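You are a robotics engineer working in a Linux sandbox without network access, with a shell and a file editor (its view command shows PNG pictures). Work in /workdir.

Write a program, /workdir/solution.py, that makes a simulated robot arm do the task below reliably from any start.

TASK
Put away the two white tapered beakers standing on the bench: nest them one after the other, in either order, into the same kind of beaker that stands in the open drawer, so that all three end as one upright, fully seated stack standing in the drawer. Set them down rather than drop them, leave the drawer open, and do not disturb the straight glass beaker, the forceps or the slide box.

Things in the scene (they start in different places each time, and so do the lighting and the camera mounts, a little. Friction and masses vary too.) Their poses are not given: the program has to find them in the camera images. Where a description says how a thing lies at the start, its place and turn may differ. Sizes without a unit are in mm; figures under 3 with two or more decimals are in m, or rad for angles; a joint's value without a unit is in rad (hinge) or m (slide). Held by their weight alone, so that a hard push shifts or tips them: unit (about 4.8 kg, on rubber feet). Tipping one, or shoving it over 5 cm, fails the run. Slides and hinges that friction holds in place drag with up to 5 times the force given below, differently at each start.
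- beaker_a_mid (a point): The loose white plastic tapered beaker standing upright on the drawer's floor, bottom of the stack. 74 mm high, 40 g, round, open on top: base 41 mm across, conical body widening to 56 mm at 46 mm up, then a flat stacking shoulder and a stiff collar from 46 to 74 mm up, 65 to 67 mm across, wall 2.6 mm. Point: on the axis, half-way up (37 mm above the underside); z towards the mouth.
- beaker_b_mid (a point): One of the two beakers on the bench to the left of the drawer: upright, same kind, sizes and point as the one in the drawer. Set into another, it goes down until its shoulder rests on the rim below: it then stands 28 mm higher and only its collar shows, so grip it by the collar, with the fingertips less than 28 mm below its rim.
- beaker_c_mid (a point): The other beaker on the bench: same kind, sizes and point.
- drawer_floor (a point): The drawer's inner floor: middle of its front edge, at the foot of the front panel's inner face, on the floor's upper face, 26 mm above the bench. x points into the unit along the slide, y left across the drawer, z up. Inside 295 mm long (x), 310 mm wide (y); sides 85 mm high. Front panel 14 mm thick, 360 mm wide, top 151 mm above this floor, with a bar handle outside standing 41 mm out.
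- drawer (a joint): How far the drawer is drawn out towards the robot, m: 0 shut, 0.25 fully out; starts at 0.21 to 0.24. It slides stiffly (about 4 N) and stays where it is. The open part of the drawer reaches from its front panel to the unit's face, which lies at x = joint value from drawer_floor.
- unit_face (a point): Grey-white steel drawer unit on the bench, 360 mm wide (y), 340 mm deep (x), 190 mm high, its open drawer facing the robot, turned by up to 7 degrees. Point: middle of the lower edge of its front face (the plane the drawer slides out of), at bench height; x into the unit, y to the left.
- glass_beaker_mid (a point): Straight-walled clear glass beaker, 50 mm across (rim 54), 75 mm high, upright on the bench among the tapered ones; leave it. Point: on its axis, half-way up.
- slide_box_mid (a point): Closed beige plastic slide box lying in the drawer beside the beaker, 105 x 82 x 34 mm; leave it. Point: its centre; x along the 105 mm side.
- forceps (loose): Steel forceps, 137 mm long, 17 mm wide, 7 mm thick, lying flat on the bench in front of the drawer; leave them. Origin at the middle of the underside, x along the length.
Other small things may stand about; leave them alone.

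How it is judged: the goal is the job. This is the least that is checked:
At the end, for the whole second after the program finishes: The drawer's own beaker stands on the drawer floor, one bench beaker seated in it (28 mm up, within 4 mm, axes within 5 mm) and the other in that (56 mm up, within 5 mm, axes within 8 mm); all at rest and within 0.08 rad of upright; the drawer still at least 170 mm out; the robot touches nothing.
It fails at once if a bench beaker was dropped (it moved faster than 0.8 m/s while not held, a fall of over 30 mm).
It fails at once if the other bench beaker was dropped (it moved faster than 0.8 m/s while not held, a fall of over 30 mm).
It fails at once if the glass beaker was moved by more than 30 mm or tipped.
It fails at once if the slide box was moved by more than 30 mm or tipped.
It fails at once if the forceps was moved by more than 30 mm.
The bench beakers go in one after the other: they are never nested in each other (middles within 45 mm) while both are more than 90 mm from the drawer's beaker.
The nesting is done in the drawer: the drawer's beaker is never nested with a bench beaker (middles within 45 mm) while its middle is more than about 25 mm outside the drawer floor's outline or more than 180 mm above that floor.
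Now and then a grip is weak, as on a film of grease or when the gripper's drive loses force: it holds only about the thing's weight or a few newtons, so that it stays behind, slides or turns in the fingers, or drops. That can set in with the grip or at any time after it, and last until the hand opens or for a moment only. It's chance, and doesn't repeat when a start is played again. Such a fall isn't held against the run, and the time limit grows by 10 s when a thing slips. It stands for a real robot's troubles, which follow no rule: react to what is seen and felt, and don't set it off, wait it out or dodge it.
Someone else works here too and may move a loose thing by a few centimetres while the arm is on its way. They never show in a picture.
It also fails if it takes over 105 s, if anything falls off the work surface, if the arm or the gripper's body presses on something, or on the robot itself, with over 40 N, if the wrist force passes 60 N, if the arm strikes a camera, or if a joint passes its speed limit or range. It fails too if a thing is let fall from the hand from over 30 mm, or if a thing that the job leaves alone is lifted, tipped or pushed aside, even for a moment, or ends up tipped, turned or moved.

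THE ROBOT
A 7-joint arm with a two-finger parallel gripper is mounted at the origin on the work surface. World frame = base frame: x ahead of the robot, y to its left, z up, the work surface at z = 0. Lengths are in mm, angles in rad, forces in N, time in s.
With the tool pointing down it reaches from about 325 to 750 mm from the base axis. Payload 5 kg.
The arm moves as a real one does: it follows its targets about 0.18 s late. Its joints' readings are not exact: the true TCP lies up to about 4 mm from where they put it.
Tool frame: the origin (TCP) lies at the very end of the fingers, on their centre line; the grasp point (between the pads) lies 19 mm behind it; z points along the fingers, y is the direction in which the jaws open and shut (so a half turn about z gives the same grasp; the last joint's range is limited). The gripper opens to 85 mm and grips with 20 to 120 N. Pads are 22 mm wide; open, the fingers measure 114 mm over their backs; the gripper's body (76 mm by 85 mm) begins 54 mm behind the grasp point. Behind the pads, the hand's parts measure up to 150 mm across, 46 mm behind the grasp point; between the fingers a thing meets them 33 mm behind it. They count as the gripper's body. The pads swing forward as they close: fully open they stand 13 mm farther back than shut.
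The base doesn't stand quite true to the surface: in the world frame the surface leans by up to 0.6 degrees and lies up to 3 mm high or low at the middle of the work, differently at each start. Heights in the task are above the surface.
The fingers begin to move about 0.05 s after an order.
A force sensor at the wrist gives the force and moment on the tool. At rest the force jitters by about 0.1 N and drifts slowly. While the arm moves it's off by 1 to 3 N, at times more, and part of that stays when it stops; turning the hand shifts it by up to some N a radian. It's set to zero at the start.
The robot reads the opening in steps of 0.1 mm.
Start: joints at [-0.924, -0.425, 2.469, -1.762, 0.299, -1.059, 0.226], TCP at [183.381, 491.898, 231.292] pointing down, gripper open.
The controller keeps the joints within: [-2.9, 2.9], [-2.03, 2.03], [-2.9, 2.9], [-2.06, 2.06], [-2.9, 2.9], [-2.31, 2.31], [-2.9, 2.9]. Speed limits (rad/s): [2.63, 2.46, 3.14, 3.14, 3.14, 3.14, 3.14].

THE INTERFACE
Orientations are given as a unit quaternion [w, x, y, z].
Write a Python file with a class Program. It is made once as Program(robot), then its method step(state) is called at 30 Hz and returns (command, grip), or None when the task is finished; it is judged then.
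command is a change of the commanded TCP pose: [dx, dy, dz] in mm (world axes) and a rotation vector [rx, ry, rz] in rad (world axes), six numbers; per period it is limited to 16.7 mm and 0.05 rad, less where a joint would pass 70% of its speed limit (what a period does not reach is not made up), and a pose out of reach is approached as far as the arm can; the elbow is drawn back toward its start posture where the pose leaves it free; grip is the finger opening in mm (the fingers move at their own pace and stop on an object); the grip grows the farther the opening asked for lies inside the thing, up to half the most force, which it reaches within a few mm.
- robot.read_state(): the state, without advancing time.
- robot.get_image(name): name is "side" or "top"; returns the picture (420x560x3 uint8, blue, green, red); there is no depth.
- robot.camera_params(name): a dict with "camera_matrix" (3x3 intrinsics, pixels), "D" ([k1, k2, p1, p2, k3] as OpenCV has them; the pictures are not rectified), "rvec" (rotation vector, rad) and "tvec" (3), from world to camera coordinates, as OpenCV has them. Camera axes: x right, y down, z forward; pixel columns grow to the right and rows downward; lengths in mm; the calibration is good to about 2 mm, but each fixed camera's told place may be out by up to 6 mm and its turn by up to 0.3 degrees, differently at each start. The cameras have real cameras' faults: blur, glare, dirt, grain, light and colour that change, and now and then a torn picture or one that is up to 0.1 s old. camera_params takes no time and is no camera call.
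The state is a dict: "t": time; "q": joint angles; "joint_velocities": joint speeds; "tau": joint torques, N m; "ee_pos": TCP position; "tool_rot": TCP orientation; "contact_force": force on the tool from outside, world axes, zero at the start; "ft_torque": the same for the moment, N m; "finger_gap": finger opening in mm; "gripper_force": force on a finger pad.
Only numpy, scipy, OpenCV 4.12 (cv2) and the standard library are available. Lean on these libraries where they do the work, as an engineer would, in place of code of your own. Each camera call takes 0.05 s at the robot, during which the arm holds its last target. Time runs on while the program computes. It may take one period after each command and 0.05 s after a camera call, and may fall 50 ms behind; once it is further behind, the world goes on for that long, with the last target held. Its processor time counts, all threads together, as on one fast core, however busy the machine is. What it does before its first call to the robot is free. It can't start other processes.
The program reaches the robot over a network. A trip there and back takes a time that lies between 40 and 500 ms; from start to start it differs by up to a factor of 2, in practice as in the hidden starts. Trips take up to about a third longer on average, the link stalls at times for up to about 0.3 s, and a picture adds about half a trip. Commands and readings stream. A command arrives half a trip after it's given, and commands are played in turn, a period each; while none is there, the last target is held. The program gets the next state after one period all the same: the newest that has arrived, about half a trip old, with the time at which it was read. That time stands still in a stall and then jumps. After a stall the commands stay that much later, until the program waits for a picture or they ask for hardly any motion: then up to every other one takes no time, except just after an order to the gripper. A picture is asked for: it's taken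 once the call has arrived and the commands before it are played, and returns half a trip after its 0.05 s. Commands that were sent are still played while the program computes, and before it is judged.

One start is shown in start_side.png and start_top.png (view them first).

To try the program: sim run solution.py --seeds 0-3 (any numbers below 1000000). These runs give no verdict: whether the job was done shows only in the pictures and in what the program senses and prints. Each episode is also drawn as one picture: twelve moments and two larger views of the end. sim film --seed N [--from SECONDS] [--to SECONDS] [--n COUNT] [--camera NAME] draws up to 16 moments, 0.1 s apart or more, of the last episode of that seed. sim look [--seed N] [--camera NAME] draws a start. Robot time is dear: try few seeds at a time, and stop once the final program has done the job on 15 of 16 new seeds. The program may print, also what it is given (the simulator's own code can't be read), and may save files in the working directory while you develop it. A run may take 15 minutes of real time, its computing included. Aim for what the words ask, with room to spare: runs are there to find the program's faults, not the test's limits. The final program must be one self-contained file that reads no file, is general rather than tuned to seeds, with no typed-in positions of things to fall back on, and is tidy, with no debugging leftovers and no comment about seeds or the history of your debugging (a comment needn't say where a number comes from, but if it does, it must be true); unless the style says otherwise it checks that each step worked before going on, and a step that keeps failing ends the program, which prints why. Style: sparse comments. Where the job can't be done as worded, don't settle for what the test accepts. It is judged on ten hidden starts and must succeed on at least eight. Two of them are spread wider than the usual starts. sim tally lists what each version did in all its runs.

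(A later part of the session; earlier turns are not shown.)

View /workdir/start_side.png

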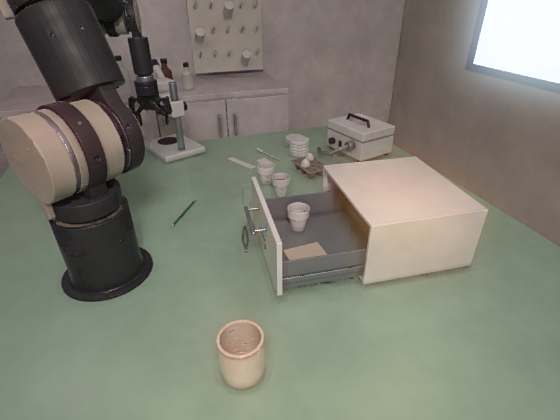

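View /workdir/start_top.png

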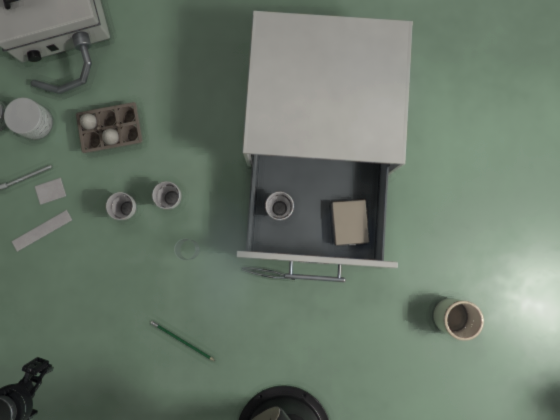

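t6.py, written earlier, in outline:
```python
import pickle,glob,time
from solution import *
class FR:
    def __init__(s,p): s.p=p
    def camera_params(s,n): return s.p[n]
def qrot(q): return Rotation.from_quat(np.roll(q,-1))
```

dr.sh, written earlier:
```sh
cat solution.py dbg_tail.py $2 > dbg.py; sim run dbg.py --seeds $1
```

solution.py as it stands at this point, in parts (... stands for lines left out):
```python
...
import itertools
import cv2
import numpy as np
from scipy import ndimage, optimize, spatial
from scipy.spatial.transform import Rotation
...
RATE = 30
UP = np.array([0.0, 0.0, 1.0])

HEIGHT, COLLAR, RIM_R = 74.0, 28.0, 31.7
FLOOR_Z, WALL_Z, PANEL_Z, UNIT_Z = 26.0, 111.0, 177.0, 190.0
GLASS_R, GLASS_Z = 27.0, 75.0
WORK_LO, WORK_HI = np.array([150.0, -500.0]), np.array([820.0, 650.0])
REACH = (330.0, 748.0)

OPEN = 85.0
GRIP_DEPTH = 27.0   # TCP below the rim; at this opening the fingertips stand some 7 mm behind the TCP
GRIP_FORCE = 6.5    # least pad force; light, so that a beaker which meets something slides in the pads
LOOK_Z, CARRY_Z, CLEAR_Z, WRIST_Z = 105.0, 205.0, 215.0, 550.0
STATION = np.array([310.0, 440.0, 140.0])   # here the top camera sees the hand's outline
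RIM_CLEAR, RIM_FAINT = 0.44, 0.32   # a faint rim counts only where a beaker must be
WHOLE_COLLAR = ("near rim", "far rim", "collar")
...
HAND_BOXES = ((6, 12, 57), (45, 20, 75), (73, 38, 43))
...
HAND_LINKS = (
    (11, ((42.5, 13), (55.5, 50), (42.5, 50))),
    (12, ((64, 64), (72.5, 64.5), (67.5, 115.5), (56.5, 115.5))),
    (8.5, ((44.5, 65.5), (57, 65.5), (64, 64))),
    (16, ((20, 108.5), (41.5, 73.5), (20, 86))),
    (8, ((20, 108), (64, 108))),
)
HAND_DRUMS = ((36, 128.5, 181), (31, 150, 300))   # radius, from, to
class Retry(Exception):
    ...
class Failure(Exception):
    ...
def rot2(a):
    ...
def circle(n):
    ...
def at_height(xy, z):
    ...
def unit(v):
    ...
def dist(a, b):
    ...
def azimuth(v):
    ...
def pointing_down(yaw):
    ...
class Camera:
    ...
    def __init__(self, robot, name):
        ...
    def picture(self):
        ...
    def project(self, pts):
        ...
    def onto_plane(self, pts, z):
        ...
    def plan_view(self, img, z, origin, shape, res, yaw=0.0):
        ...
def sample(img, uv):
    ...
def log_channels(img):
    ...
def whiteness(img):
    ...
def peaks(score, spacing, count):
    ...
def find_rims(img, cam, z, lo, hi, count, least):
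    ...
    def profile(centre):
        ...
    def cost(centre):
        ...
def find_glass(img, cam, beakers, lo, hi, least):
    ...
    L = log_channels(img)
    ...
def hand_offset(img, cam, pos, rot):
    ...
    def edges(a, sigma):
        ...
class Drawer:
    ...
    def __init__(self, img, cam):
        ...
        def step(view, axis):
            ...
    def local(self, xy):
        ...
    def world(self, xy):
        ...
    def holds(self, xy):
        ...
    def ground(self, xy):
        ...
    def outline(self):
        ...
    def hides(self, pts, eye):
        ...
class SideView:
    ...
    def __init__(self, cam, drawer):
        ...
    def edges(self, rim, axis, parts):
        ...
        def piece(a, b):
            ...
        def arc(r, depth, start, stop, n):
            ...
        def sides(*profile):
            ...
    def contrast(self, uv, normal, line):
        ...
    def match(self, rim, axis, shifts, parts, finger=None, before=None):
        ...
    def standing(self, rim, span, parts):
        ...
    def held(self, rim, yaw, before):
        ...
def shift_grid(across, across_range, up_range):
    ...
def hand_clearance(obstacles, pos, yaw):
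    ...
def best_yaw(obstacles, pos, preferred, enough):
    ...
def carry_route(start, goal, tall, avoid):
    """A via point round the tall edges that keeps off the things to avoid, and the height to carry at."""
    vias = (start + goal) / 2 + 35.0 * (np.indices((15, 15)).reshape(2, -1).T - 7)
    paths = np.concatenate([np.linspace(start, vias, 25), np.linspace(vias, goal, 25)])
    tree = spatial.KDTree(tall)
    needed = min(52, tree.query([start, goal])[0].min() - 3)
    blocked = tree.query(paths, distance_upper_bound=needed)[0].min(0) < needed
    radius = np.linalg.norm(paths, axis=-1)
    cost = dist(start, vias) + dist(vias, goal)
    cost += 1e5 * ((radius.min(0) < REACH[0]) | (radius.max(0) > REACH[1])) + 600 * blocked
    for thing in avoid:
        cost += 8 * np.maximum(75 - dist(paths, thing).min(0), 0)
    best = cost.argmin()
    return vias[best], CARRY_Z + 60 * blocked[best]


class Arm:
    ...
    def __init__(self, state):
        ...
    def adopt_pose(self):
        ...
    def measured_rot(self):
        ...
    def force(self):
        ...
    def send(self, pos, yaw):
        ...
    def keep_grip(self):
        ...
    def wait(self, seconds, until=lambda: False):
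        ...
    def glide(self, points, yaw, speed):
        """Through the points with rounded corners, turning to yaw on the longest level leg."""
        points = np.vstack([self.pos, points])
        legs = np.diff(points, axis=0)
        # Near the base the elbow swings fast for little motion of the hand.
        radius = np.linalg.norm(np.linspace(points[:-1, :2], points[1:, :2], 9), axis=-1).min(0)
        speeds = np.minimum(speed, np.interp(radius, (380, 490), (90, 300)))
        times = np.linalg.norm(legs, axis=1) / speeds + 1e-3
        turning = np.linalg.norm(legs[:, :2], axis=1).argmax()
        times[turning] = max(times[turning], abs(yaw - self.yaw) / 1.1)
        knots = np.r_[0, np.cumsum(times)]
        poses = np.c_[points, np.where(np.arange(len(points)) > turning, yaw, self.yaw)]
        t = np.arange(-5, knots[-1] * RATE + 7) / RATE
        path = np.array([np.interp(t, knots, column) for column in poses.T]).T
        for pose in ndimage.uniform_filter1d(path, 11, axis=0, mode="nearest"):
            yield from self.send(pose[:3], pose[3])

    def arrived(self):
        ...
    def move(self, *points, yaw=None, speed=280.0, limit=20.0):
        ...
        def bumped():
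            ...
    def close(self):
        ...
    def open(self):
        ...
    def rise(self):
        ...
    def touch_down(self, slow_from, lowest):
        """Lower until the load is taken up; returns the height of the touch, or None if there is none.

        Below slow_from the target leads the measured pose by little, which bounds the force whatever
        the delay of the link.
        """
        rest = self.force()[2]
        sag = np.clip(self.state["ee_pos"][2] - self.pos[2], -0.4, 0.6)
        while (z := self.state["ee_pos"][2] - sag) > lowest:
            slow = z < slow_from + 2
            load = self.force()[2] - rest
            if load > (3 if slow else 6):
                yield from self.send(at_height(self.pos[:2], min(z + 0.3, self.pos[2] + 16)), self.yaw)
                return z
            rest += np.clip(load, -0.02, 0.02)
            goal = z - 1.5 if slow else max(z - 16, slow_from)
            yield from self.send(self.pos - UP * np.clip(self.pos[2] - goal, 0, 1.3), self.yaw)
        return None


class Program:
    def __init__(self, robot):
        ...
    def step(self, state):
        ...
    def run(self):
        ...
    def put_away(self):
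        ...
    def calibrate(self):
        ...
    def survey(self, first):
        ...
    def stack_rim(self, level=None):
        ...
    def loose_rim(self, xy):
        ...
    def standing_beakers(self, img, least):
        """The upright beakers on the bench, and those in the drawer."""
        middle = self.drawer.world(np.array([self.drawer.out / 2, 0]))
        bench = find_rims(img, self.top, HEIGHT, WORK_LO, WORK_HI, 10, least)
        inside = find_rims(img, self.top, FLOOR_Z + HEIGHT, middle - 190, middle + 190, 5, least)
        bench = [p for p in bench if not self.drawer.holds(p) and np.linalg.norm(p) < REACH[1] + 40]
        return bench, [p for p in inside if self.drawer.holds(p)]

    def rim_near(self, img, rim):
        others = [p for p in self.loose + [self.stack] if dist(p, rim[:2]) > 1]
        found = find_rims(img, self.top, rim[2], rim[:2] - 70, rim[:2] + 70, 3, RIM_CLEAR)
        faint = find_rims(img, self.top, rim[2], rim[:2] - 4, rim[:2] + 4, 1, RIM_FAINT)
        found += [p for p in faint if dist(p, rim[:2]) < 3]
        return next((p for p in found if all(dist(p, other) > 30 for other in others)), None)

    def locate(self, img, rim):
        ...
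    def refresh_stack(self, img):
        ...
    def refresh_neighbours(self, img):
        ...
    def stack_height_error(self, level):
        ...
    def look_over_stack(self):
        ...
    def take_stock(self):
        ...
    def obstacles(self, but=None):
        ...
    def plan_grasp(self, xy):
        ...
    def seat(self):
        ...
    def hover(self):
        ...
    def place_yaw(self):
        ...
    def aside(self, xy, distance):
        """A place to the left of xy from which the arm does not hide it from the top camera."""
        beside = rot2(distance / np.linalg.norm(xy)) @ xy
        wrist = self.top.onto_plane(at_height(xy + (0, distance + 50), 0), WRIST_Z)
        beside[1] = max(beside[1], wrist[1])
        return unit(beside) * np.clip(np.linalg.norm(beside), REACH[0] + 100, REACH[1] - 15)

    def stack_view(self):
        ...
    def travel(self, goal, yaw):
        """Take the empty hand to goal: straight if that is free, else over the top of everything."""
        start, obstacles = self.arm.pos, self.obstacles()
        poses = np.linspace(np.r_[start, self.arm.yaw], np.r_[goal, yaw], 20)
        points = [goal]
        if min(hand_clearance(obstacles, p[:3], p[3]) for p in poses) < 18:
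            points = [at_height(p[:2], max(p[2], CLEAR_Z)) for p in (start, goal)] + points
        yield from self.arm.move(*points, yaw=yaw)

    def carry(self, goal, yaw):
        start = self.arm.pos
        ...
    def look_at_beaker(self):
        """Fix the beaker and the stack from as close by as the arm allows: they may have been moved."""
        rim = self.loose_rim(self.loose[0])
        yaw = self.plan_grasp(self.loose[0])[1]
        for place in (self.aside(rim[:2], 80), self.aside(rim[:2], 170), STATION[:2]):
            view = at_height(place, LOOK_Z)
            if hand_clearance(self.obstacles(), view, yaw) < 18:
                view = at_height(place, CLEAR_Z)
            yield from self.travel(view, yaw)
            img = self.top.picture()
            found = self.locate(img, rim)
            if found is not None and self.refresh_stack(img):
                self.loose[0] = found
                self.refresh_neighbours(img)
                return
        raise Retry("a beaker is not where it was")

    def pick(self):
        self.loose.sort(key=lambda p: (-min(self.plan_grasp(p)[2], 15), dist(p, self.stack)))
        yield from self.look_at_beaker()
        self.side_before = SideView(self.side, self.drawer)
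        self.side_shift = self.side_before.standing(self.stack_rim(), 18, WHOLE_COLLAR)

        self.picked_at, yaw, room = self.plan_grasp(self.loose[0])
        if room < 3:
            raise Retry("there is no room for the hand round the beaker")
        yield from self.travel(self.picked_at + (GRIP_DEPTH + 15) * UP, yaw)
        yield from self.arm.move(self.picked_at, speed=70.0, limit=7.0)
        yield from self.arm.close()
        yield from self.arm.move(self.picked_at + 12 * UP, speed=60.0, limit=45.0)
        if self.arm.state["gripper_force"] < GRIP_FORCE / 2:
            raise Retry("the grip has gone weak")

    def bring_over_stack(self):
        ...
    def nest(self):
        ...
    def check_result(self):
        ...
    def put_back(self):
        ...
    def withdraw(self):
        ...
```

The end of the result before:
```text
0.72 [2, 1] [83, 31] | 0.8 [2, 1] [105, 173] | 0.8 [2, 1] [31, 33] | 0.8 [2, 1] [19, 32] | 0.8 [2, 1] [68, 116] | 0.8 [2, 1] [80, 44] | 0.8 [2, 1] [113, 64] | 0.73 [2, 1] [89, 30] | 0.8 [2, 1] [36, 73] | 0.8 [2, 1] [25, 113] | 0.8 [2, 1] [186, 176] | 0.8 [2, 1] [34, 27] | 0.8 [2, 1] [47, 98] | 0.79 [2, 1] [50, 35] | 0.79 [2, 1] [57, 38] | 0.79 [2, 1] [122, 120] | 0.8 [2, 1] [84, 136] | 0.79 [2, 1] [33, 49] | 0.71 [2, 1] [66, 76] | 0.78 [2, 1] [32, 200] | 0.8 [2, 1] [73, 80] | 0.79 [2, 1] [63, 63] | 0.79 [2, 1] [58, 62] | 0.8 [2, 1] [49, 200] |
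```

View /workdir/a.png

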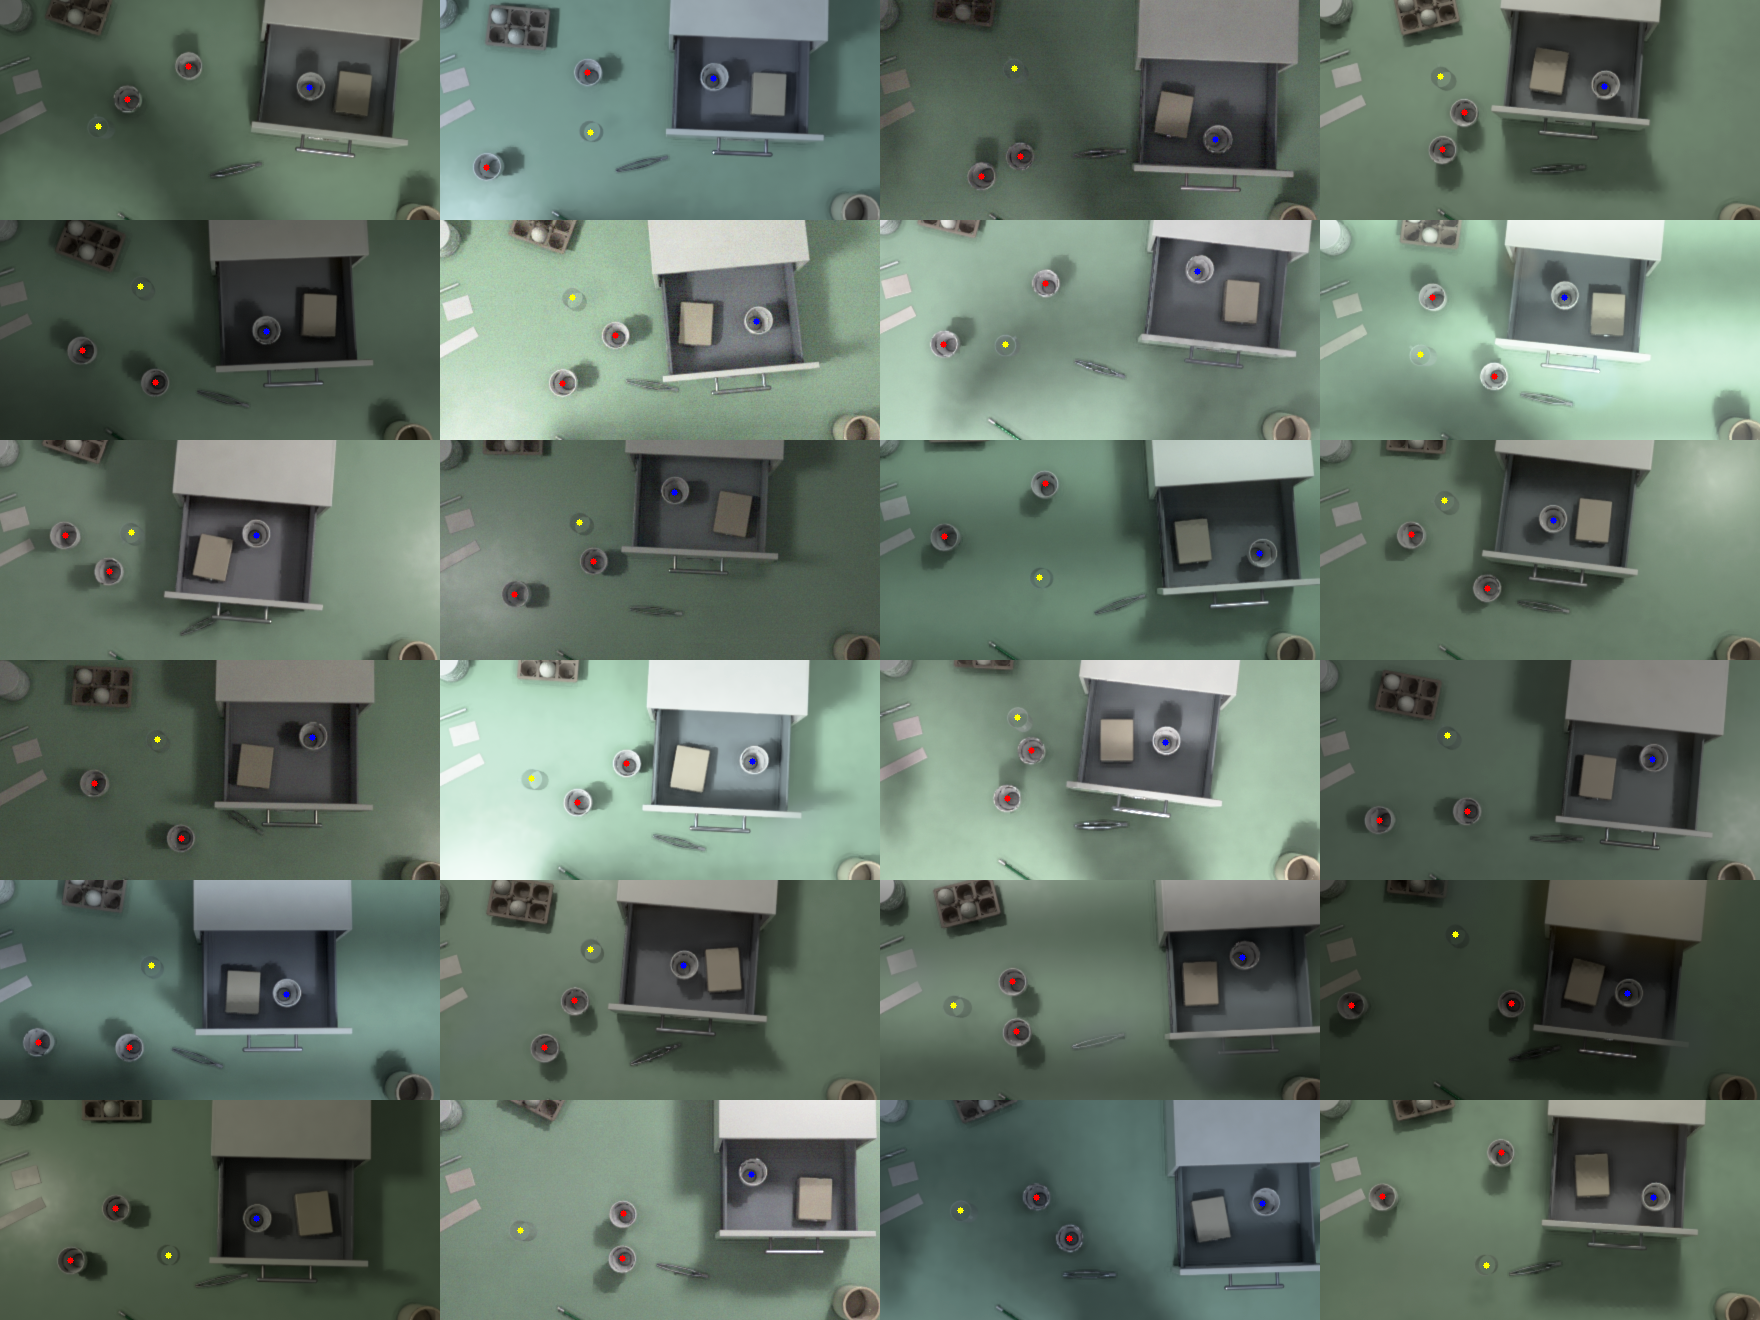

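```bash
cd /workdir; python3 - <<'E'
s=open('solution.py').read()
a="        return next((p for p in found if all(dist(p, other) > 30 for other in others)), None)\n"
assert a in s
s=s.replace(a,'''        found = [p for p in found if all(dist(p, other) > 30 for other in others)]
        return min(found, key=lambda p: dist(p, rim[:2]), default=None)
''')
open('solution.py','w').write(s)
E
cat > ends.py <<'E'
import sys,glob,cv2,numpy as np,os
I=[]
for s in range(int(sys.argv[1]),int(sys.argv[2])+1):
    f=max(glob.glob('pics/film_*_%d.png'%s),key=os.path.getmtime);im=cv2.imread(f)[675:]
    o=np.hstack([im[70:330,60:520],cv2.resize(im[140:330,820:1100],None,fx=260/190,fy=260/190,interpolation=cv2.INTER_CUBIC)])
    o=np.clip(o*(235/np.percentile(o,99)),0,255).astype(np.uint8);cv2.putText(o,str(s),(5,20),0,.7,(0,0,255),2);I.append(o)
if len(I)%2:I.append(I[0]*0)
cv2.imwrite('a.png',np.vstack([np.hstack(I[i:i+2]) for i in range(0,len(I),2)]))
E
sim run solution.py --seeds 100-107; python3 ends.py 100 107
```

View /workdir/a.png

```text
seed 100: ran (59.97 s, 0.39 s of it while the program computed)
  peaks (forces smoothed over 0.04 s; joint_speed as a share of its limit): {'wrist_N': 16.92, 'joint_speed': 0.43}
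  printed:
    Setback at 30.0 s: the arm does not reach [348. 257. 105.].
    Done: the three beakers stand nested in the drawer.
seed 101: ran (47.73 s, 0.33 s of it while the program computed)
  peaks (forces smoothed over 0.04 s; joint_speed as a share of its limit): {'wrist_N': 17.11, 'joint_speed': 0.4}
  printed:
    Done: the three beakers stand nested in the drawer.
seed 102: ran (46.3 s, 0.25 s of it while the program computed)
  peaks (forces smoothed over 0.04 s; joint_speed as a share of its limit): {'wrist_N': 15.3, 'joint_speed': 0.4}; upsets: ['beaker_b was moved 26 mm at 1.4 s']
  printed:
    Done: the three beakers stand nested in the drawer.
seed 103: ran (48.48 s, 0.38 s of it while the program computed)
  peaks (forces smoothed over 0.04 s; joint_speed as a share of its limit): {'wrist_N': 15.13, 'joint_speed': 0.41}; upsets: ['beaker_b was moved 18 mm at 1.3 s']
  printed:
    Done: the three beakers stand nested in the drawer.
seed 104: ran (48.28 s, 0.34 s of it while the program computed)
  peaks (forces smoothed over 0.04 s; joint_speed as a share of its limit): {'wrist_N': 17.37, 'joint_speed': 0.52}
  printed:
    Done: the three beakers stand nested in the drawer.
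seed 105: ran (49.06 s, 0.31 s of it while the program computed)
  peaks (forces smoothed over 0.04 s; joint_speed as a share of its limit): {'wrist_N': 18.07, 'joint_speed': 0.41}; upsets: ['beaker_b was moved 29 mm at 6.3 s']
  printed:
    Done: the three beakers stand nested in the drawer.
seed 106: ran (48.84 s, 0.4 s of it while the program computed)
  peaks (forces smoothed over 0.04 s; joint_speed as a share of its limit): {'wrist_N': 15.39, 'joint_speed': 0.34}
  printed:
    Done: the three beakers stand nested in the drawer.
seed 107: ran (45.53 s, 0.38 s of it while the program computed)
  peaks (forces smoothed over 0.04 s; joint_speed as a share of its limit): {'wrist_N': 16.78, 'joint_speed': 0.41}
  printed:
    Done: the three beakers stand nested in the drawer.
seed 100 drawn, picture: /workdir/pics/film_35_100.png
seed 101 drawn, picture: /workdir/pics/film_35_101.png
seed 102 drawn, picture: /workdir/pics/film_35_102.png
seed 103 drawn, picture: /workdir/pics/film_35_103.png
seed 104 drawn, picture: /workdir/pics/film_35_104.png
seed 105 drawn, picture: /workdir/pics/film_35_105.png
seed 106 drawn, picture: /workdir/pics/film_35_106.png
seed 107 drawn, picture: /workdir/pics/film_35_107.png
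8 run
```

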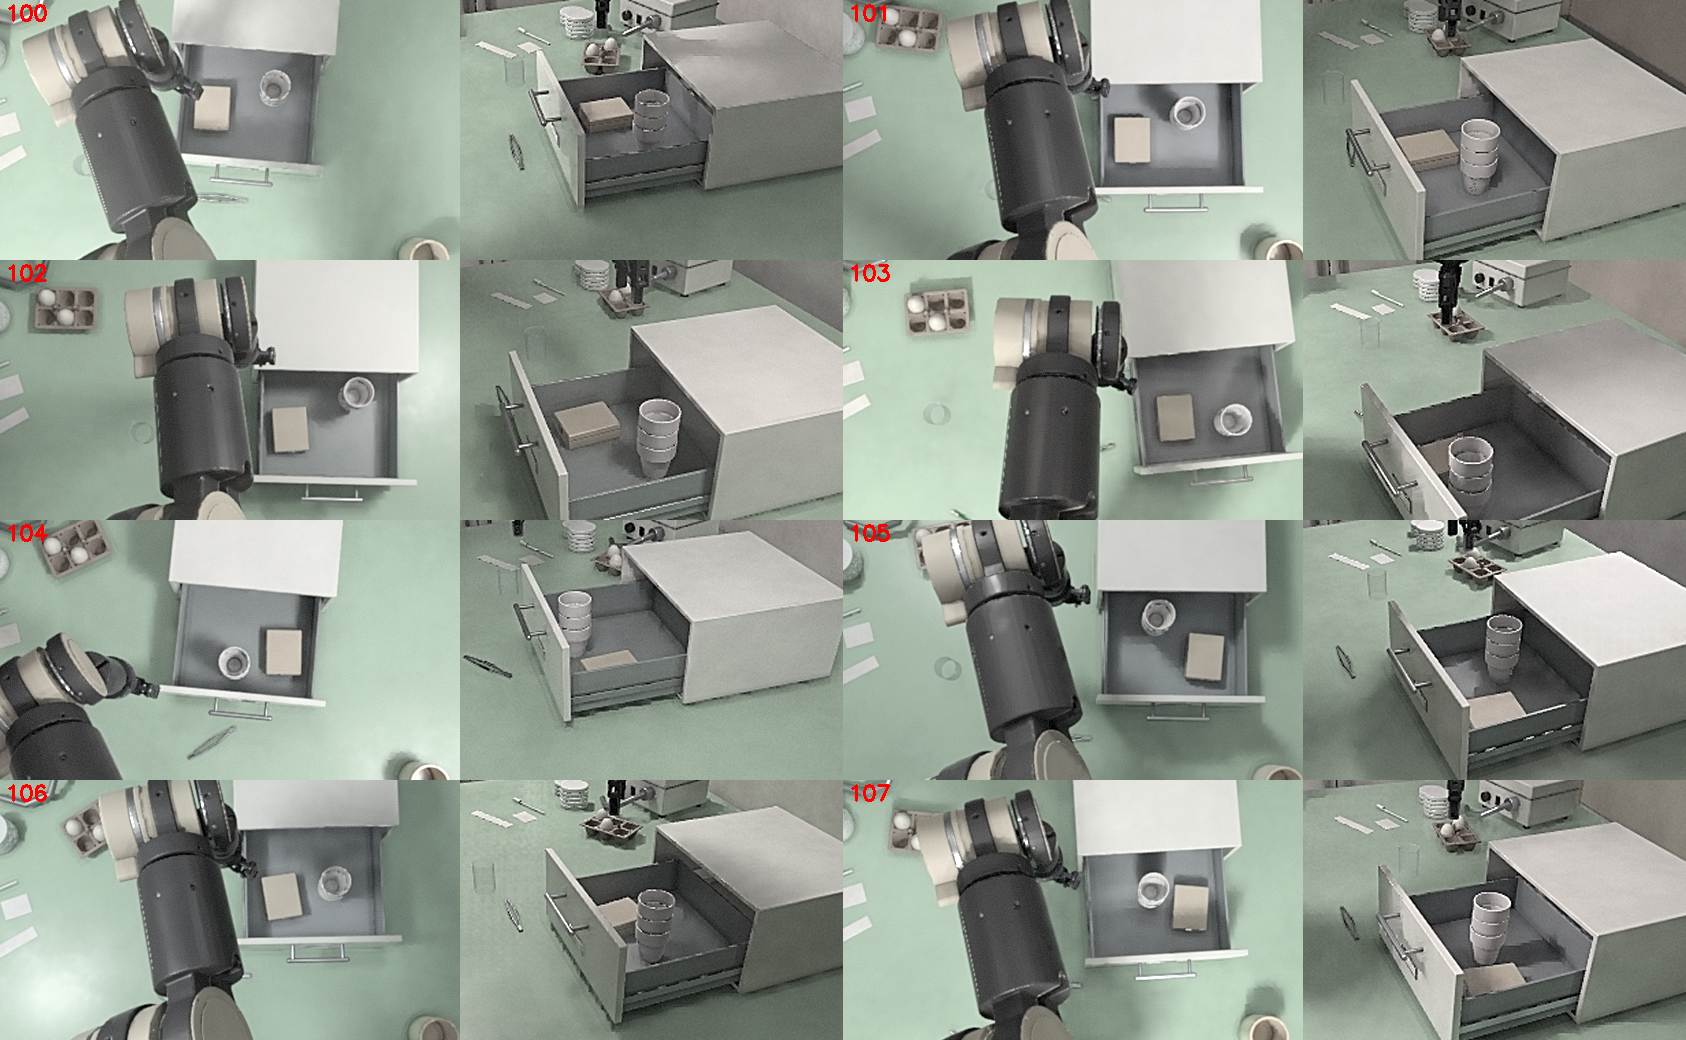

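```bash
cd /workdir; cat > x_near.py <<'E'
_ap=Arm.adopt_pose
def ap(s):
    if hasattr(s,'pos'): print('  ADOPT %.1f'%s.state['t'],s.pos.round(1),(s.state['ee_pos']-s.pos).round(2),round((s.measured_rot()*s.rot.inv()).magnitude(),4),s.state['q'].round(2),s.state['joint_velocities'].round(2))
    _ap(s)
Arm.adopt_pose=ap
_cr=Program.check_result
def cr(s):
    a=s.arm
    yield from s.travel(np.array([430,200,215.]),.3)
    for r in (400,365):
        for z in (105,47):
            try: yield from a.move(at_height(r*np.array([np.cos(.6),np.sin(.6)]),z),speed=280 if z>50 else 70)
            except Retry as e: print(e)
            print(r,z,'%.1f'%a.state['t'],(a.state['ee_pos']-a.pos).round(2),a.state['q'].round(2))
        yield from a.move(at_height(a.pos[:2],205))
Program.check_result=cr
E
sh dr.sh 100 x_near.py
```

```text
seed 100: ran (99.17 s, 0.6 s of it while the program computed)
  peaks (forces smoothed over 0.04 s; joint_speed as a share of its limit): {'wrist_N': 11.55, 'joint_speed': 0.73}
  printed:
      3.7 calibrate None [3.62, 7.36, 0.0]
      3.7 survey None [[[649.85, 266.85], [389.77, 186.37]], [671.39, -84.65], [[514.0, 362.0]], [508.51, -12.22], -0.1]
      10.4 close None [[649.14, 268.23, 47.0], 0.13, 67.0, 67.16, 6.55]
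      14.7 look_over_stack [np.True_, [[670.92, -84.53, 206.0], [-0.04, 0.03, 1.0]]] [[671.76, -85.06, 177.0], [-1.73, 1.0, -8.0], [0.0, 0.0]]
      20.1 touch_down 101.94 [[670.15, -84.05, 102.24], -0.56, 7.19, -2.64]
      ADOPT 26.6 [347.8 256.5 105. ] [24.4  15.98 10.71] 0.0288 [-1.71 -0.43  2.89 -2.06  0.19 -0.7   0.88] [ 0. -0.  0. -0.  0.  0. -0.]
      ADOPT 28.7 [347.8 256.5 105. ] [22.86 17.32  5.05] 0.0317 [-1.71 -0.44  2.89 -2.06  0.2  -0.68  0.86] [ 0. -0.  0.  0. -0.  0.  0.]
      ADOPT 30.8 [347.8 256.5 105. ] [22.81 16.89  4.44] 0.0326 [-1.71 -0.44  2.89 -2.06  0.2  -0.68  0.86] [-0.  0.  0. -0. -0. -0.  0.]
    Setback at 30.8 s: the arm does not reach [348. 256. 105.].
      ADOPT 34.8 [183.4 491.6 231. ] [5.49 5.76 0.86] 0.0132 [-1.08 -0.4   2.69 -1.71  0.2  -1.09  0.33] [ 0.05 -0.02 -0.08 -0.01  0.04  0.   -0.04]
      35.6 take_stock None [[[389.6, 186.59]], [670.51, -82.95], 2]
      45.2 close None [[390.59, 186.48, 47.0], 0.18, 64.75, 64.93, 10.78]
      50.2 look_over_stack [np.True_, [[669.94, -83.44, 238.0], [0.0, 0.0, 1.0]]] [[670.78, -83.97, 205.0], [-1.73, 1.0, -7.0], [-0.36, -1.1]]
      54.9 touch_down 127.9 [[671.39, -84.35, 128.2], -0.56, 11.81, -2.62]
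      ADOPT 62.3 [330.1 225.9 105. ] [44.11 24.54 14.32] 0.0537 [-1.75 -0.41  2.89 -2.06  0.21 -0.73  0.71] [-0.  0.  0. -0. -0. -0. -0.]
      ADOPT 64.7 [330.1 225.9 105. ] [41.38 28.48  9.21] 0.0558 [-1.74 -0.43  2.89 -2.06  0.22 -0.71  0.71] [-0. -0. -0.  0.  0.  0.  0.]
      ADOPT 67.0 [330.1 225.9 105. ] [41.11 28.58  8.58] 0.0564 [-1.74 -0.43  2.89 -2.06  0.22 -0.71  0.71] [-0.  0.  0.  0. -0. -0.  0.]
    the arm does not reach [330. 226. 105.]
    400 105 67.0 [0. 0. 0.] [-1.74 -0.43  2.89 -2.06  0.22 -0.71  0.71]
      ADOPT 70.1 [330.1 225.9  47. ] [30.1  20.9   5.14] 0.0517 [-1.49 -0.85  2.37 -2.06  0.99 -0.72 -0.11] [ 0. -0.  0.  0. -0.  0.  0.]
      ADOPT 72.5 [330.1 225.9  47. ] [ 4.17 -9.87  0.52] 0.0814 [-1.6  -1.97  1.32 -2.06  1.76 -2.   -0.71] [-0.  0. -0.  0. -0. -0.  0.]
      ADOPT 74.6 [330.1 225.9  47. ] [10.68  6.97  5.08] 0.0228 [-1.63 -2.03  1.21 -2.06  1.83 -2.09 -0.69] [ 0.   -0.    0.    0.01 -0.   -0.    0.  ]
    the arm does not reach [330. 226.  47.]
    400 47 74.6 [0. 0. 0.] [-1.63 -2.03  1.21 -2.06  1.83 -2.09 -0.69]
      ADOPT 77.5 [340.8 232.8 205. ] [3.95 2.14 1.18] 0.0063 [-1.64 -1.63  1.09 -1.9   1.46 -2.05 -0.71] [ 0.04  0.04  0.06 -0.01 -0.03  0.06  0.01]
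      ADOPT 81.6 [301.2 206.1 105. ] [15.67 11.46  8.6 ] 0.0173 [-1.75 -2.    0.94 -2.06  1.7  -2.31 -0.79] [-0. -0.  0. -0.  0.  0.  0.]
      ADOPT 83.8 [301.2 206.1 105. ] [16.02 10.95  7.73] 0.0181 [-1.75 -2.    0.94 -2.06  1.7  -2.31 -0.79] [ 0.  0. -0. -0. -0.  0. -0.]
      ADOPT 85.9 [301.2 206.1 105. ] [16.03 10.92  7.69] 0.0181 [-1.75 -2.    0.94 -2.06  1.7  -2.31 -0.79] [-0.  0. -0. -0.  0.  0. -0.]
    the arm does not reach [301. 206. 105.]
    365 105 85.9 [0. 0. 0.] [-1.75 -2.    0.94 -2.06  1.7  -2.31 -0.79]
      ADOPT 88.8 [301.2 206.1  47. ] [30.27 20.7  19.08] 0.0348 [-1.65 -2.03  1.15 -2.06  1.79 -2.15 -0.72] [ 0.  0. -0.  0.  0.  0.  0.]
      ADOPT 91.3 [301.2 206.1  47. ] [30.66 21.   16.63] 0.0363 [-1.65 -2.03  1.16 -2.06  1.8  -2.14 -0.71] [ 0. -0.  0. -0.  0.  0.  0.]
      ADOPT 93.8 [301.2 206.1  47. ] [30.73 21.04 16.35] 0.0363 [-1.65 -2.03  1.16 -2.06  1.8  -2.14 -0.71] [ 0.  0.  0. -0.  0.  0.  0.]
    the arm does not reach [301. 206.  47.]
    365 47 93.8 [0. 0. 0.] [-1.65 -2.03  1.16 -2.06  1.8  -2.14 -0.71]
      ADOPT 96.8 [332.  227.1 205. ] [6.99 4.66 3.88] 0.0078 [-1.66 -1.65  1.05 -1.9   1.46 -2.09 -0.73] [ 0.03  0.03  0.04 -0.01 -0.02  0.05  0.01]
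    data/r_1298.pkl
seed 100 drawn, picture: /workdir/pics/film_36_100.png
1 run
```

```bash
cd /workdir; python3 - <<'E'
s=open('solution.py').read()
def rep(a,b):
    global s
    assert s.count(a)==1,(a,s.count(a)); s=s.replace(a,b)
rep("REACH = (330.0, 748.0)\n","NEAR, FAR = 475.0, 748.0   # radii from the base; inside NEAR the elbow is at its limit and must swing aside\n")
rep('''    cost += 1e5 * ((radius.min(0) < REACH[0]) | (radius.max(0) > REACH[1])) + 600 * blocked
''','''    cost += 1e4 * (radius.max(0) > FAR) + 6 * np.maximum(NEAR - radius.min(0), 0) + 600 * blocked
''')
rep("< REACH[1] + 40","< FAR + 40")
rep("REACH[0] + 100, REACH[1] - 15)","NEAR, FAR - 15)")
rep('''        # Near the base the elbow swings fast for little motion of the hand.
''','')
rep("np.interp(radius, (380, 490), (90, 300))","np.interp(radius, (NEAR - 70, NEAR), (90, 300))")
rep('''        points = [goal]
        if min(hand_clearance(obstacles, p[:3], p[3]) for p in poses) < 18:
            points = [at_height(p[:2], max(p[2], CLEAR_Z)) for p in (start, goal)] + points
''','''        points = [goal]
        if min(hand_clearance(obstacles, p[:3], p[3]) for p in poses) < 18:
            points = [at_height(p[:2], max(p[2], CLEAR_Z)) for p in (start, goal)] + points
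            radius = np.linalg.norm(poses[:, :2], axis=1)
            if radius.min() < min(NEAR, radius[0], radius[-1]) - 10:
                points.insert(1, at_height(unit(poses[radius.argmin(), :2]) * (NEAR + 20), CLEAR_Z))
''')
rep('''        yaw = self.plan_grasp(self.loose[0])[1]
        for place in''','''        yaw = self.plan_grasp(self.loose[0])[1]
        if np.linalg.norm(rim[:2]) < NEAR and azimuth(self.arm.pos) < azimuth(rim):
            # The elbow swings aside only if the hand comes in from the left.
            yield from self.travel(self.home, azimuth(self.home))
        for place in''')
rep('''        self.loose.sort(key=lambda p: (-min(self.plan_grasp(p)[2], 15), dist(p, self.stack)))
''','''        self.loose.sort(key=lambda p: (-min(self.plan_grasp(p)[2], 15), min(np.linalg.norm(p), NEAR),
                                       dist(p, self.stack)))
''')
rep('''        while (z := self.state["ee_pos"][2] - sag) > lowest:
''','''        deadline = self.state["t"] + 25
        while (z := self.state["ee_pos"][2] - sag) > lowest:
            if self.state["t"] > deadline or dist(self.state["ee_pos"][:2], self.pos[:2]) > 6:
                raise Retry("the arm does not follow on the way down")
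''')
open('solution.py','w').write(s)
E
grep -n REACH solution.py
cat > x_order.py <<'E'
# forces the near-base beaker to be taken second
_l=Program.look_at_beaker
def l(s):
    s.loose.sort(key=lambda p:-np.linalg.norm(p)); yield from _l(s)
Program.look_at_beaker=l
E
head -6 x_near.py >/dev/null; head -5 x_near.py | sed '$d' > x_ad.py; echo "Arm.adopt_pose=ap" >> x_ad.py; cat x_ad.py >> x_order.py; sh dr.sh 100 x_order.py; sh dr.sh 16 x_ad.py
```

```text
seed 100: ran (54.83 s, 0.55 s of it while the program computed)
  peaks (forces smoothed over 0.04 s; joint_speed as a share of its limit): {'wrist_N': 15.27, 'joint_speed': 0.65}
  printed:
      3.7 calibrate None [3.62, 7.36, 0.0]
      3.7 survey None [[[649.85, 266.85], [389.77, 186.37]], [671.23, -84.73], [[514.0, 362.0]], [508.82, -9.24], -0.1]
      10.3 close None [[649.31, 268.05, 47.0], 0.13, 67.0, 67.16, 6.64]
      14.7 look_over_stack [np.True_, [[671.82, -85.14, 206.0], [0.0, 0.0, 1.0]]] [[671.82, -85.14, 177.0], [-1.73, 1.0, -8.0], [0.0, 0.0]]
      19.4 touch_down 101.6 [[671.82, -85.14, 101.9], -0.48, 7.29, -2.65]
      34.0 close None [[388.98, 188.08, 47.0], 0.19, 64.75, 64.93, 10.66]
      39.8 look_over_stack [False, [[672.66, -85.68, 236.0], [0.04, -0.03, 1.0]]] [[671.82, -85.14, 205.0], [-0.87, 0.5, -7.0], [-0.98, -0.55]]
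      44.0 look_over_stack [np.True_, [[671.17, -84.39, 235.0], [0.0, 0.0, 1.0]]] [[672.02, -84.92, 205.0], [-0.87, 0.5, -7.0], [-0.98, -0.55]]
      49.3 touch_down 127.38 [[673.31, -85.73, 127.68], -0.56, 11.56, -2.64]
      52.6 stack_height_error -2.0 
    Done: the three beakers stand nested in the drawer.
    data/r_1298.pkl
seed 100 drawn, picture: /workdir/pics/film_37_100.png
1 run
seed 16: ran (46.73 s, 0.35 s of it while the program computed)
  peaks (forces smoothed over 0.04 s; joint_speed as a share of its limit): {'wrist_N': 17.26, 'joint_speed': 0.49}; upsets: ['beaker_b was moved 20 mm at 5.4 s']
  printed:
      3.6 calibrate None [3.96, 3.3, 0.0]
      3.6 survey None [[[386.95, 163.43], [526.55, 376.8]], [627.42, -164.46], [[632.0, 224.0]], [464.64, -104.28], -0.03]
      10.6 close None [[406.41, 159.77, 47.0], 0.03, 67.0, 67.28, 9.78]
      15.7 look_over_stack [np.True_, [[628.4, -164.63, 201.0], [0.0, 0.0, 1.0]]] [[627.42, -164.46, 177.0], [0.0, 0.0, 5.0], [0.0, 0.0]]
      22.5 touch_down 102.59 [[626.43, -164.29, 102.89], -0.17, 10.69, -2.71]
      30.7 close None [[526.69, 376.14, 47.0], 0.36, 67.0, 67.28, 9.82]
      35.8 look_over_stack [np.True_, [[628.31, -164.97, 229.0], [0.0, 0.0, 1.0]]] [[626.43, -164.29, 205.0], [0.0, 0.0, 5.0], [-0.56, 1.48]]
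      41.2 touch_down 131.87 [[625.52, -163.96, 132.17], -0.35, 11.44, -2.72]
      44.4 stack_height_error -1.0 
    Done: the three beakers stand nested in the drawer.
    data/r_33126.pkl
seed 16 drawn, picture: /workdir/pics/film_38_16.png
1 run
```

```bash
cd /workdir; awk 'length>120' solution.py; md5sum solution.py; sim run solution.py --seeds 200-207 | grep -v drawn; python3 ends.py 200 207
```

View /workdir/a.png

```text
9132313123f2390c75b985f46e7d64be  solution.py
seed 200: ran (47.36 s, 0.31 s of it while the program computed)
  peaks (forces smoothed over 0.04 s; joint_speed as a share of its limit): {'wrist_N': 13.66, 'joint_speed': 0.42}
  printed:
    Done: the three beakers stand nested in the drawer.
seed 201: ran (45.1 s, 0.42 s of it while the program computed)
  peaks (forces smoothed over 0.04 s; joint_speed as a share of its limit): {'wrist_N': 17.2, 'joint_speed': 0.41}
  printed:
    Done: the three beakers stand nested in the drawer.
seed 202: ran (55.98 s, 0.34 s of it while the program computed)
  peaks (forces smoothed over 0.04 s; joint_speed as a share of its limit): {'wrist_N': 22.13, 'joint_speed': 0.42}
  printed:
    Done: the three beakers stand nested in the drawer.
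seed 203: ran (51.34 s, 0.4 s of it while the program computed)
  peaks (forces smoothed over 0.04 s; joint_speed as a share of its limit): {'wrist_N': 14.85, 'joint_speed': 0.43}; upsets: ['beaker_b was moved 23 mm at 6.6 s']
  printed:
    Done: the three beakers stand nested in the drawer.
seed 204: ran (72.94 s, 0.19 s of it while the program computed)
  peaks (forces smoothed over 0.04 s; joint_speed as a share of its limit): {'wrist_N': 23.41, 'joint_speed': 0.44}
  printed:
    Setback at 10.6 s: there is no room for the hand round the stack.
    Setback at 24.1 s: there is no room for the hand round the stack.
    Setback at 37.5 s: there is no room for the hand round the stack.
    Setback at 51.1 s: there is no room for the hand round the stack.
    Setback at 64.6 s: there is no room for the hand round the stack.
    Stopped: too many setbacks, the last: there is no room for the hand round the stack.
seed 205: ran (58.58 s, 0.28 s of it while the program computed)
  peaks (forces smoothed over 0.04 s; joint_speed as a share of its limit): {'wrist_N': 18.32, 'joint_speed': 0.73}; upsets: ['beaker_b was moved 21 mm at 7.0 s']
  printed:
    Done: the three beakers stand nested in the drawer.
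seed 206: ran (49.03 s, 0.23 s of it while the program computed)
  peaks (forces smoothed over 0.04 s; joint_speed as a share of its limit): {'wrist_N': 18.31, 'joint_speed': 0.4}; upsets: ['beaker_b was moved 22 mm at 24.9 s']
  printed:
    Done: the three beakers stand nested in the drawer.
seed 207: ran (55.44 s, 0.32 s of it while the program computed)
  peaks (forces smoothed over 0.04 s; joint_speed as a share of its limit): {'wrist_N': 16.71, 'joint_speed': 0.43}; upsets: ['beaker_b was moved 16 mm at 1.4 s']
  printed:
    Done: the three beakers stand nested in the drawer.
8 run
```

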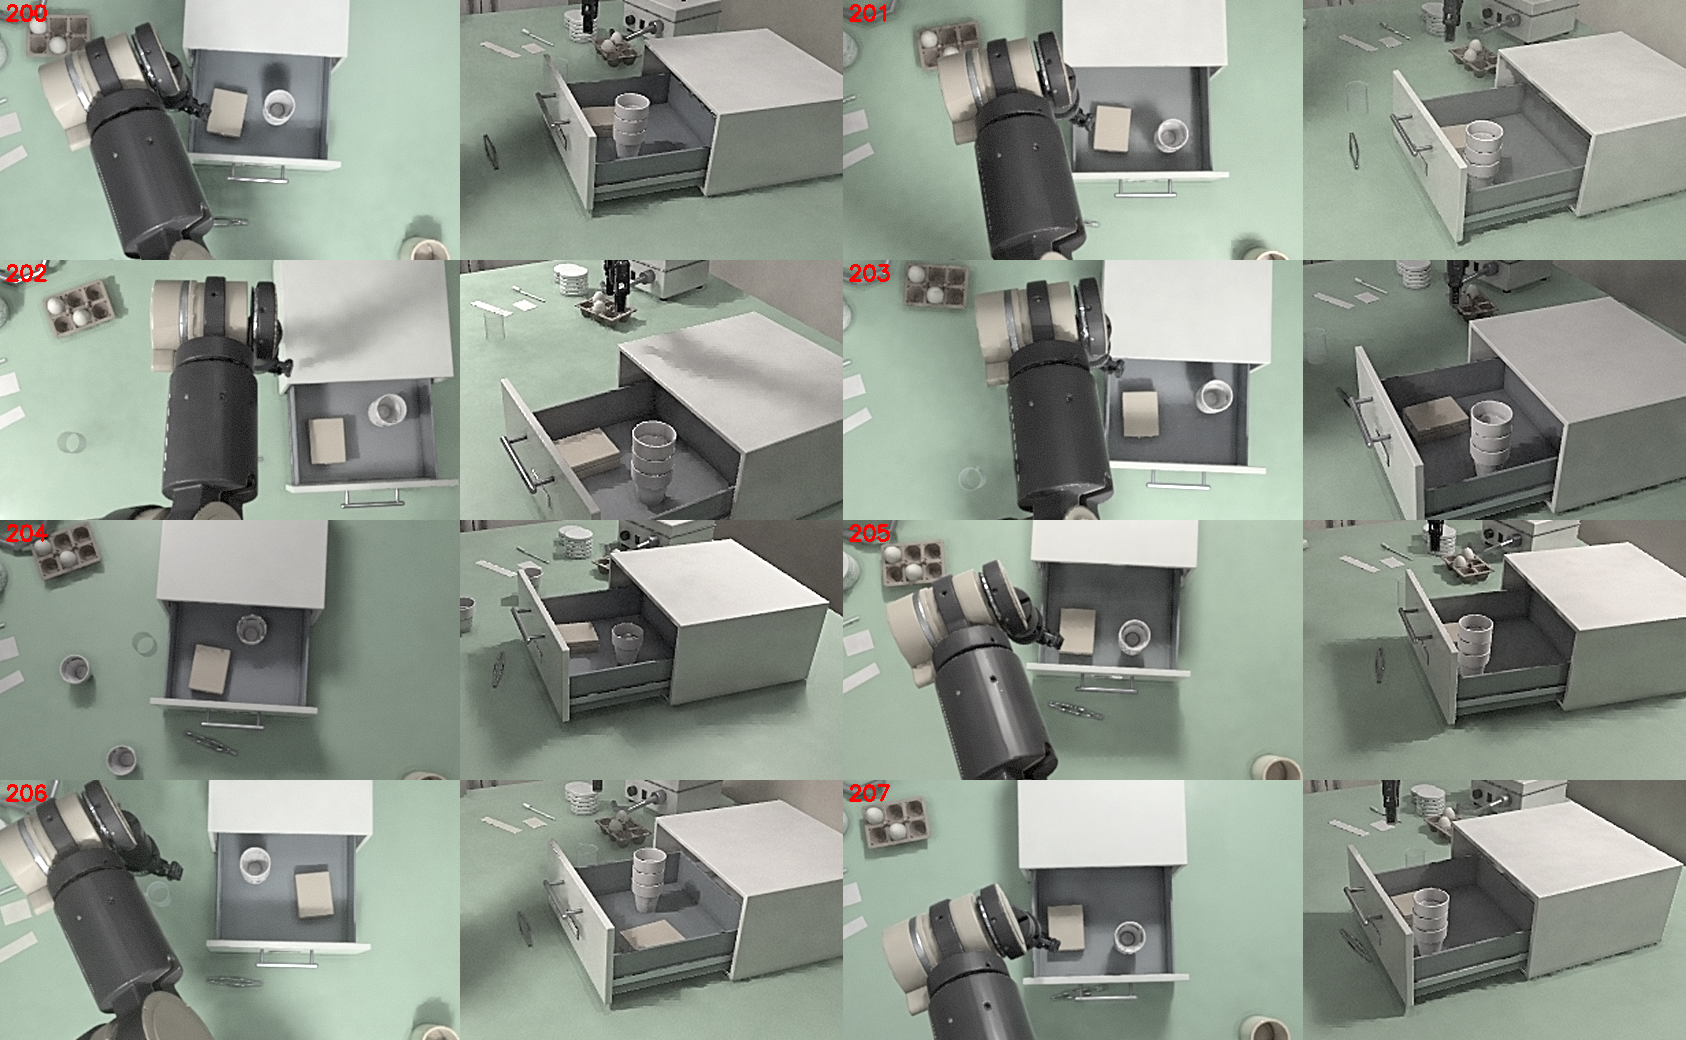

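```bash
cd /workdir; cat > x_stop.py <<'E'
def _pa(s):
    print(s.drawer.local(s.stack),s.drawer.out,s.drawer.match); SideView(s.side,s.drawer); return; yield
Program.put_away=_pa
E
sh dr.sh 204 x_stop.py; python3 - <<'E'
import pickle,glob,os
from solution import *
from t6 import FR
for f in sorted(glob.glob('data/r_*'),key=os.path.getmtime):
    d=pickle.load(open(f,'rb'));dr=Drawer.__new__(Drawer);dr.__dict__=d['drawer'];e=d['ev'][-1]
    l=dr.local([x['stack'] for x in d['ev'] if x['stack'] is not None][0]);print(l.round(),dr.out,round(dr.out-l[0]),end=' | ')
o=[]
for e in d['ev'][-2:]:
    c=Camera(FR(d['p']),e['cam']);c.pos=e['campos'];uv=c.project(at_height(d['ev'][-1]['stack'],100));Z=4
    im=cv2.resize(cv2.getRectSubPix(e['img'],(200,200),tuple(uv)),None,fx=Z,fy=Z,interpolation=cv2.INTER_CUBIC)
    for p in c.project(dr.outline()): cv2.circle(im,tuple(((p-uv+100)*Z).round().astype(int)),1,(0,0,255),-1)
    o.append(im)
cv2.imwrite('a.png',np.hstack(o))
E
```

View /workdir/a.png

```text
seed 204: ran (6.24 s, 0.18 s of it while the program computed)
  peaks (forces smoothed over 0.04 s; joint_speed as a share of its limit): {'wrist_N': 0.84, 'joint_speed': 0.4}
  printed:
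      3.6 calibrate None [-2.18, 4.1, 0.0]
      3.6 survey None [[[355.34, 272.78], [566.06, 381.05]], [650.01, -29.6], [[628.0, 224.0]], [478.91, 10.62], -0.07]
    [173.49290925 -28.18719588] 207.0 0.8
    data/r_3110.pkl
seed 204 drawn, picture: /workdir/pics/film_47_204.png
1 run
[109. -52.] 228.0 119 | [134.  44.] 210.0 76 | [ 67. -15.] 219.0 152 | [131.  69.] 210.0 79 | [108.  47.] 228.0 120 | [ 65. -22.] 237.0 172 | [ 83. -77.] 219.0 136 | [83. 54.] 237.0 154 | [113. -62.] 231.0 118 | [130.  29.] 216.0 86 | [176.  49.] 225.0 49 | [151. -47.] 231.0 80 | [105.  29.] 225.0 120 | [146.  64.] 210.0 64 | [ 67. -78.] 225.0 158 | [156. -21.] 222.0 66 | [169. -58.] 240.0 71 | [165. -54.] 228.0 63 | [173. -28.] 207.0 34 |
```

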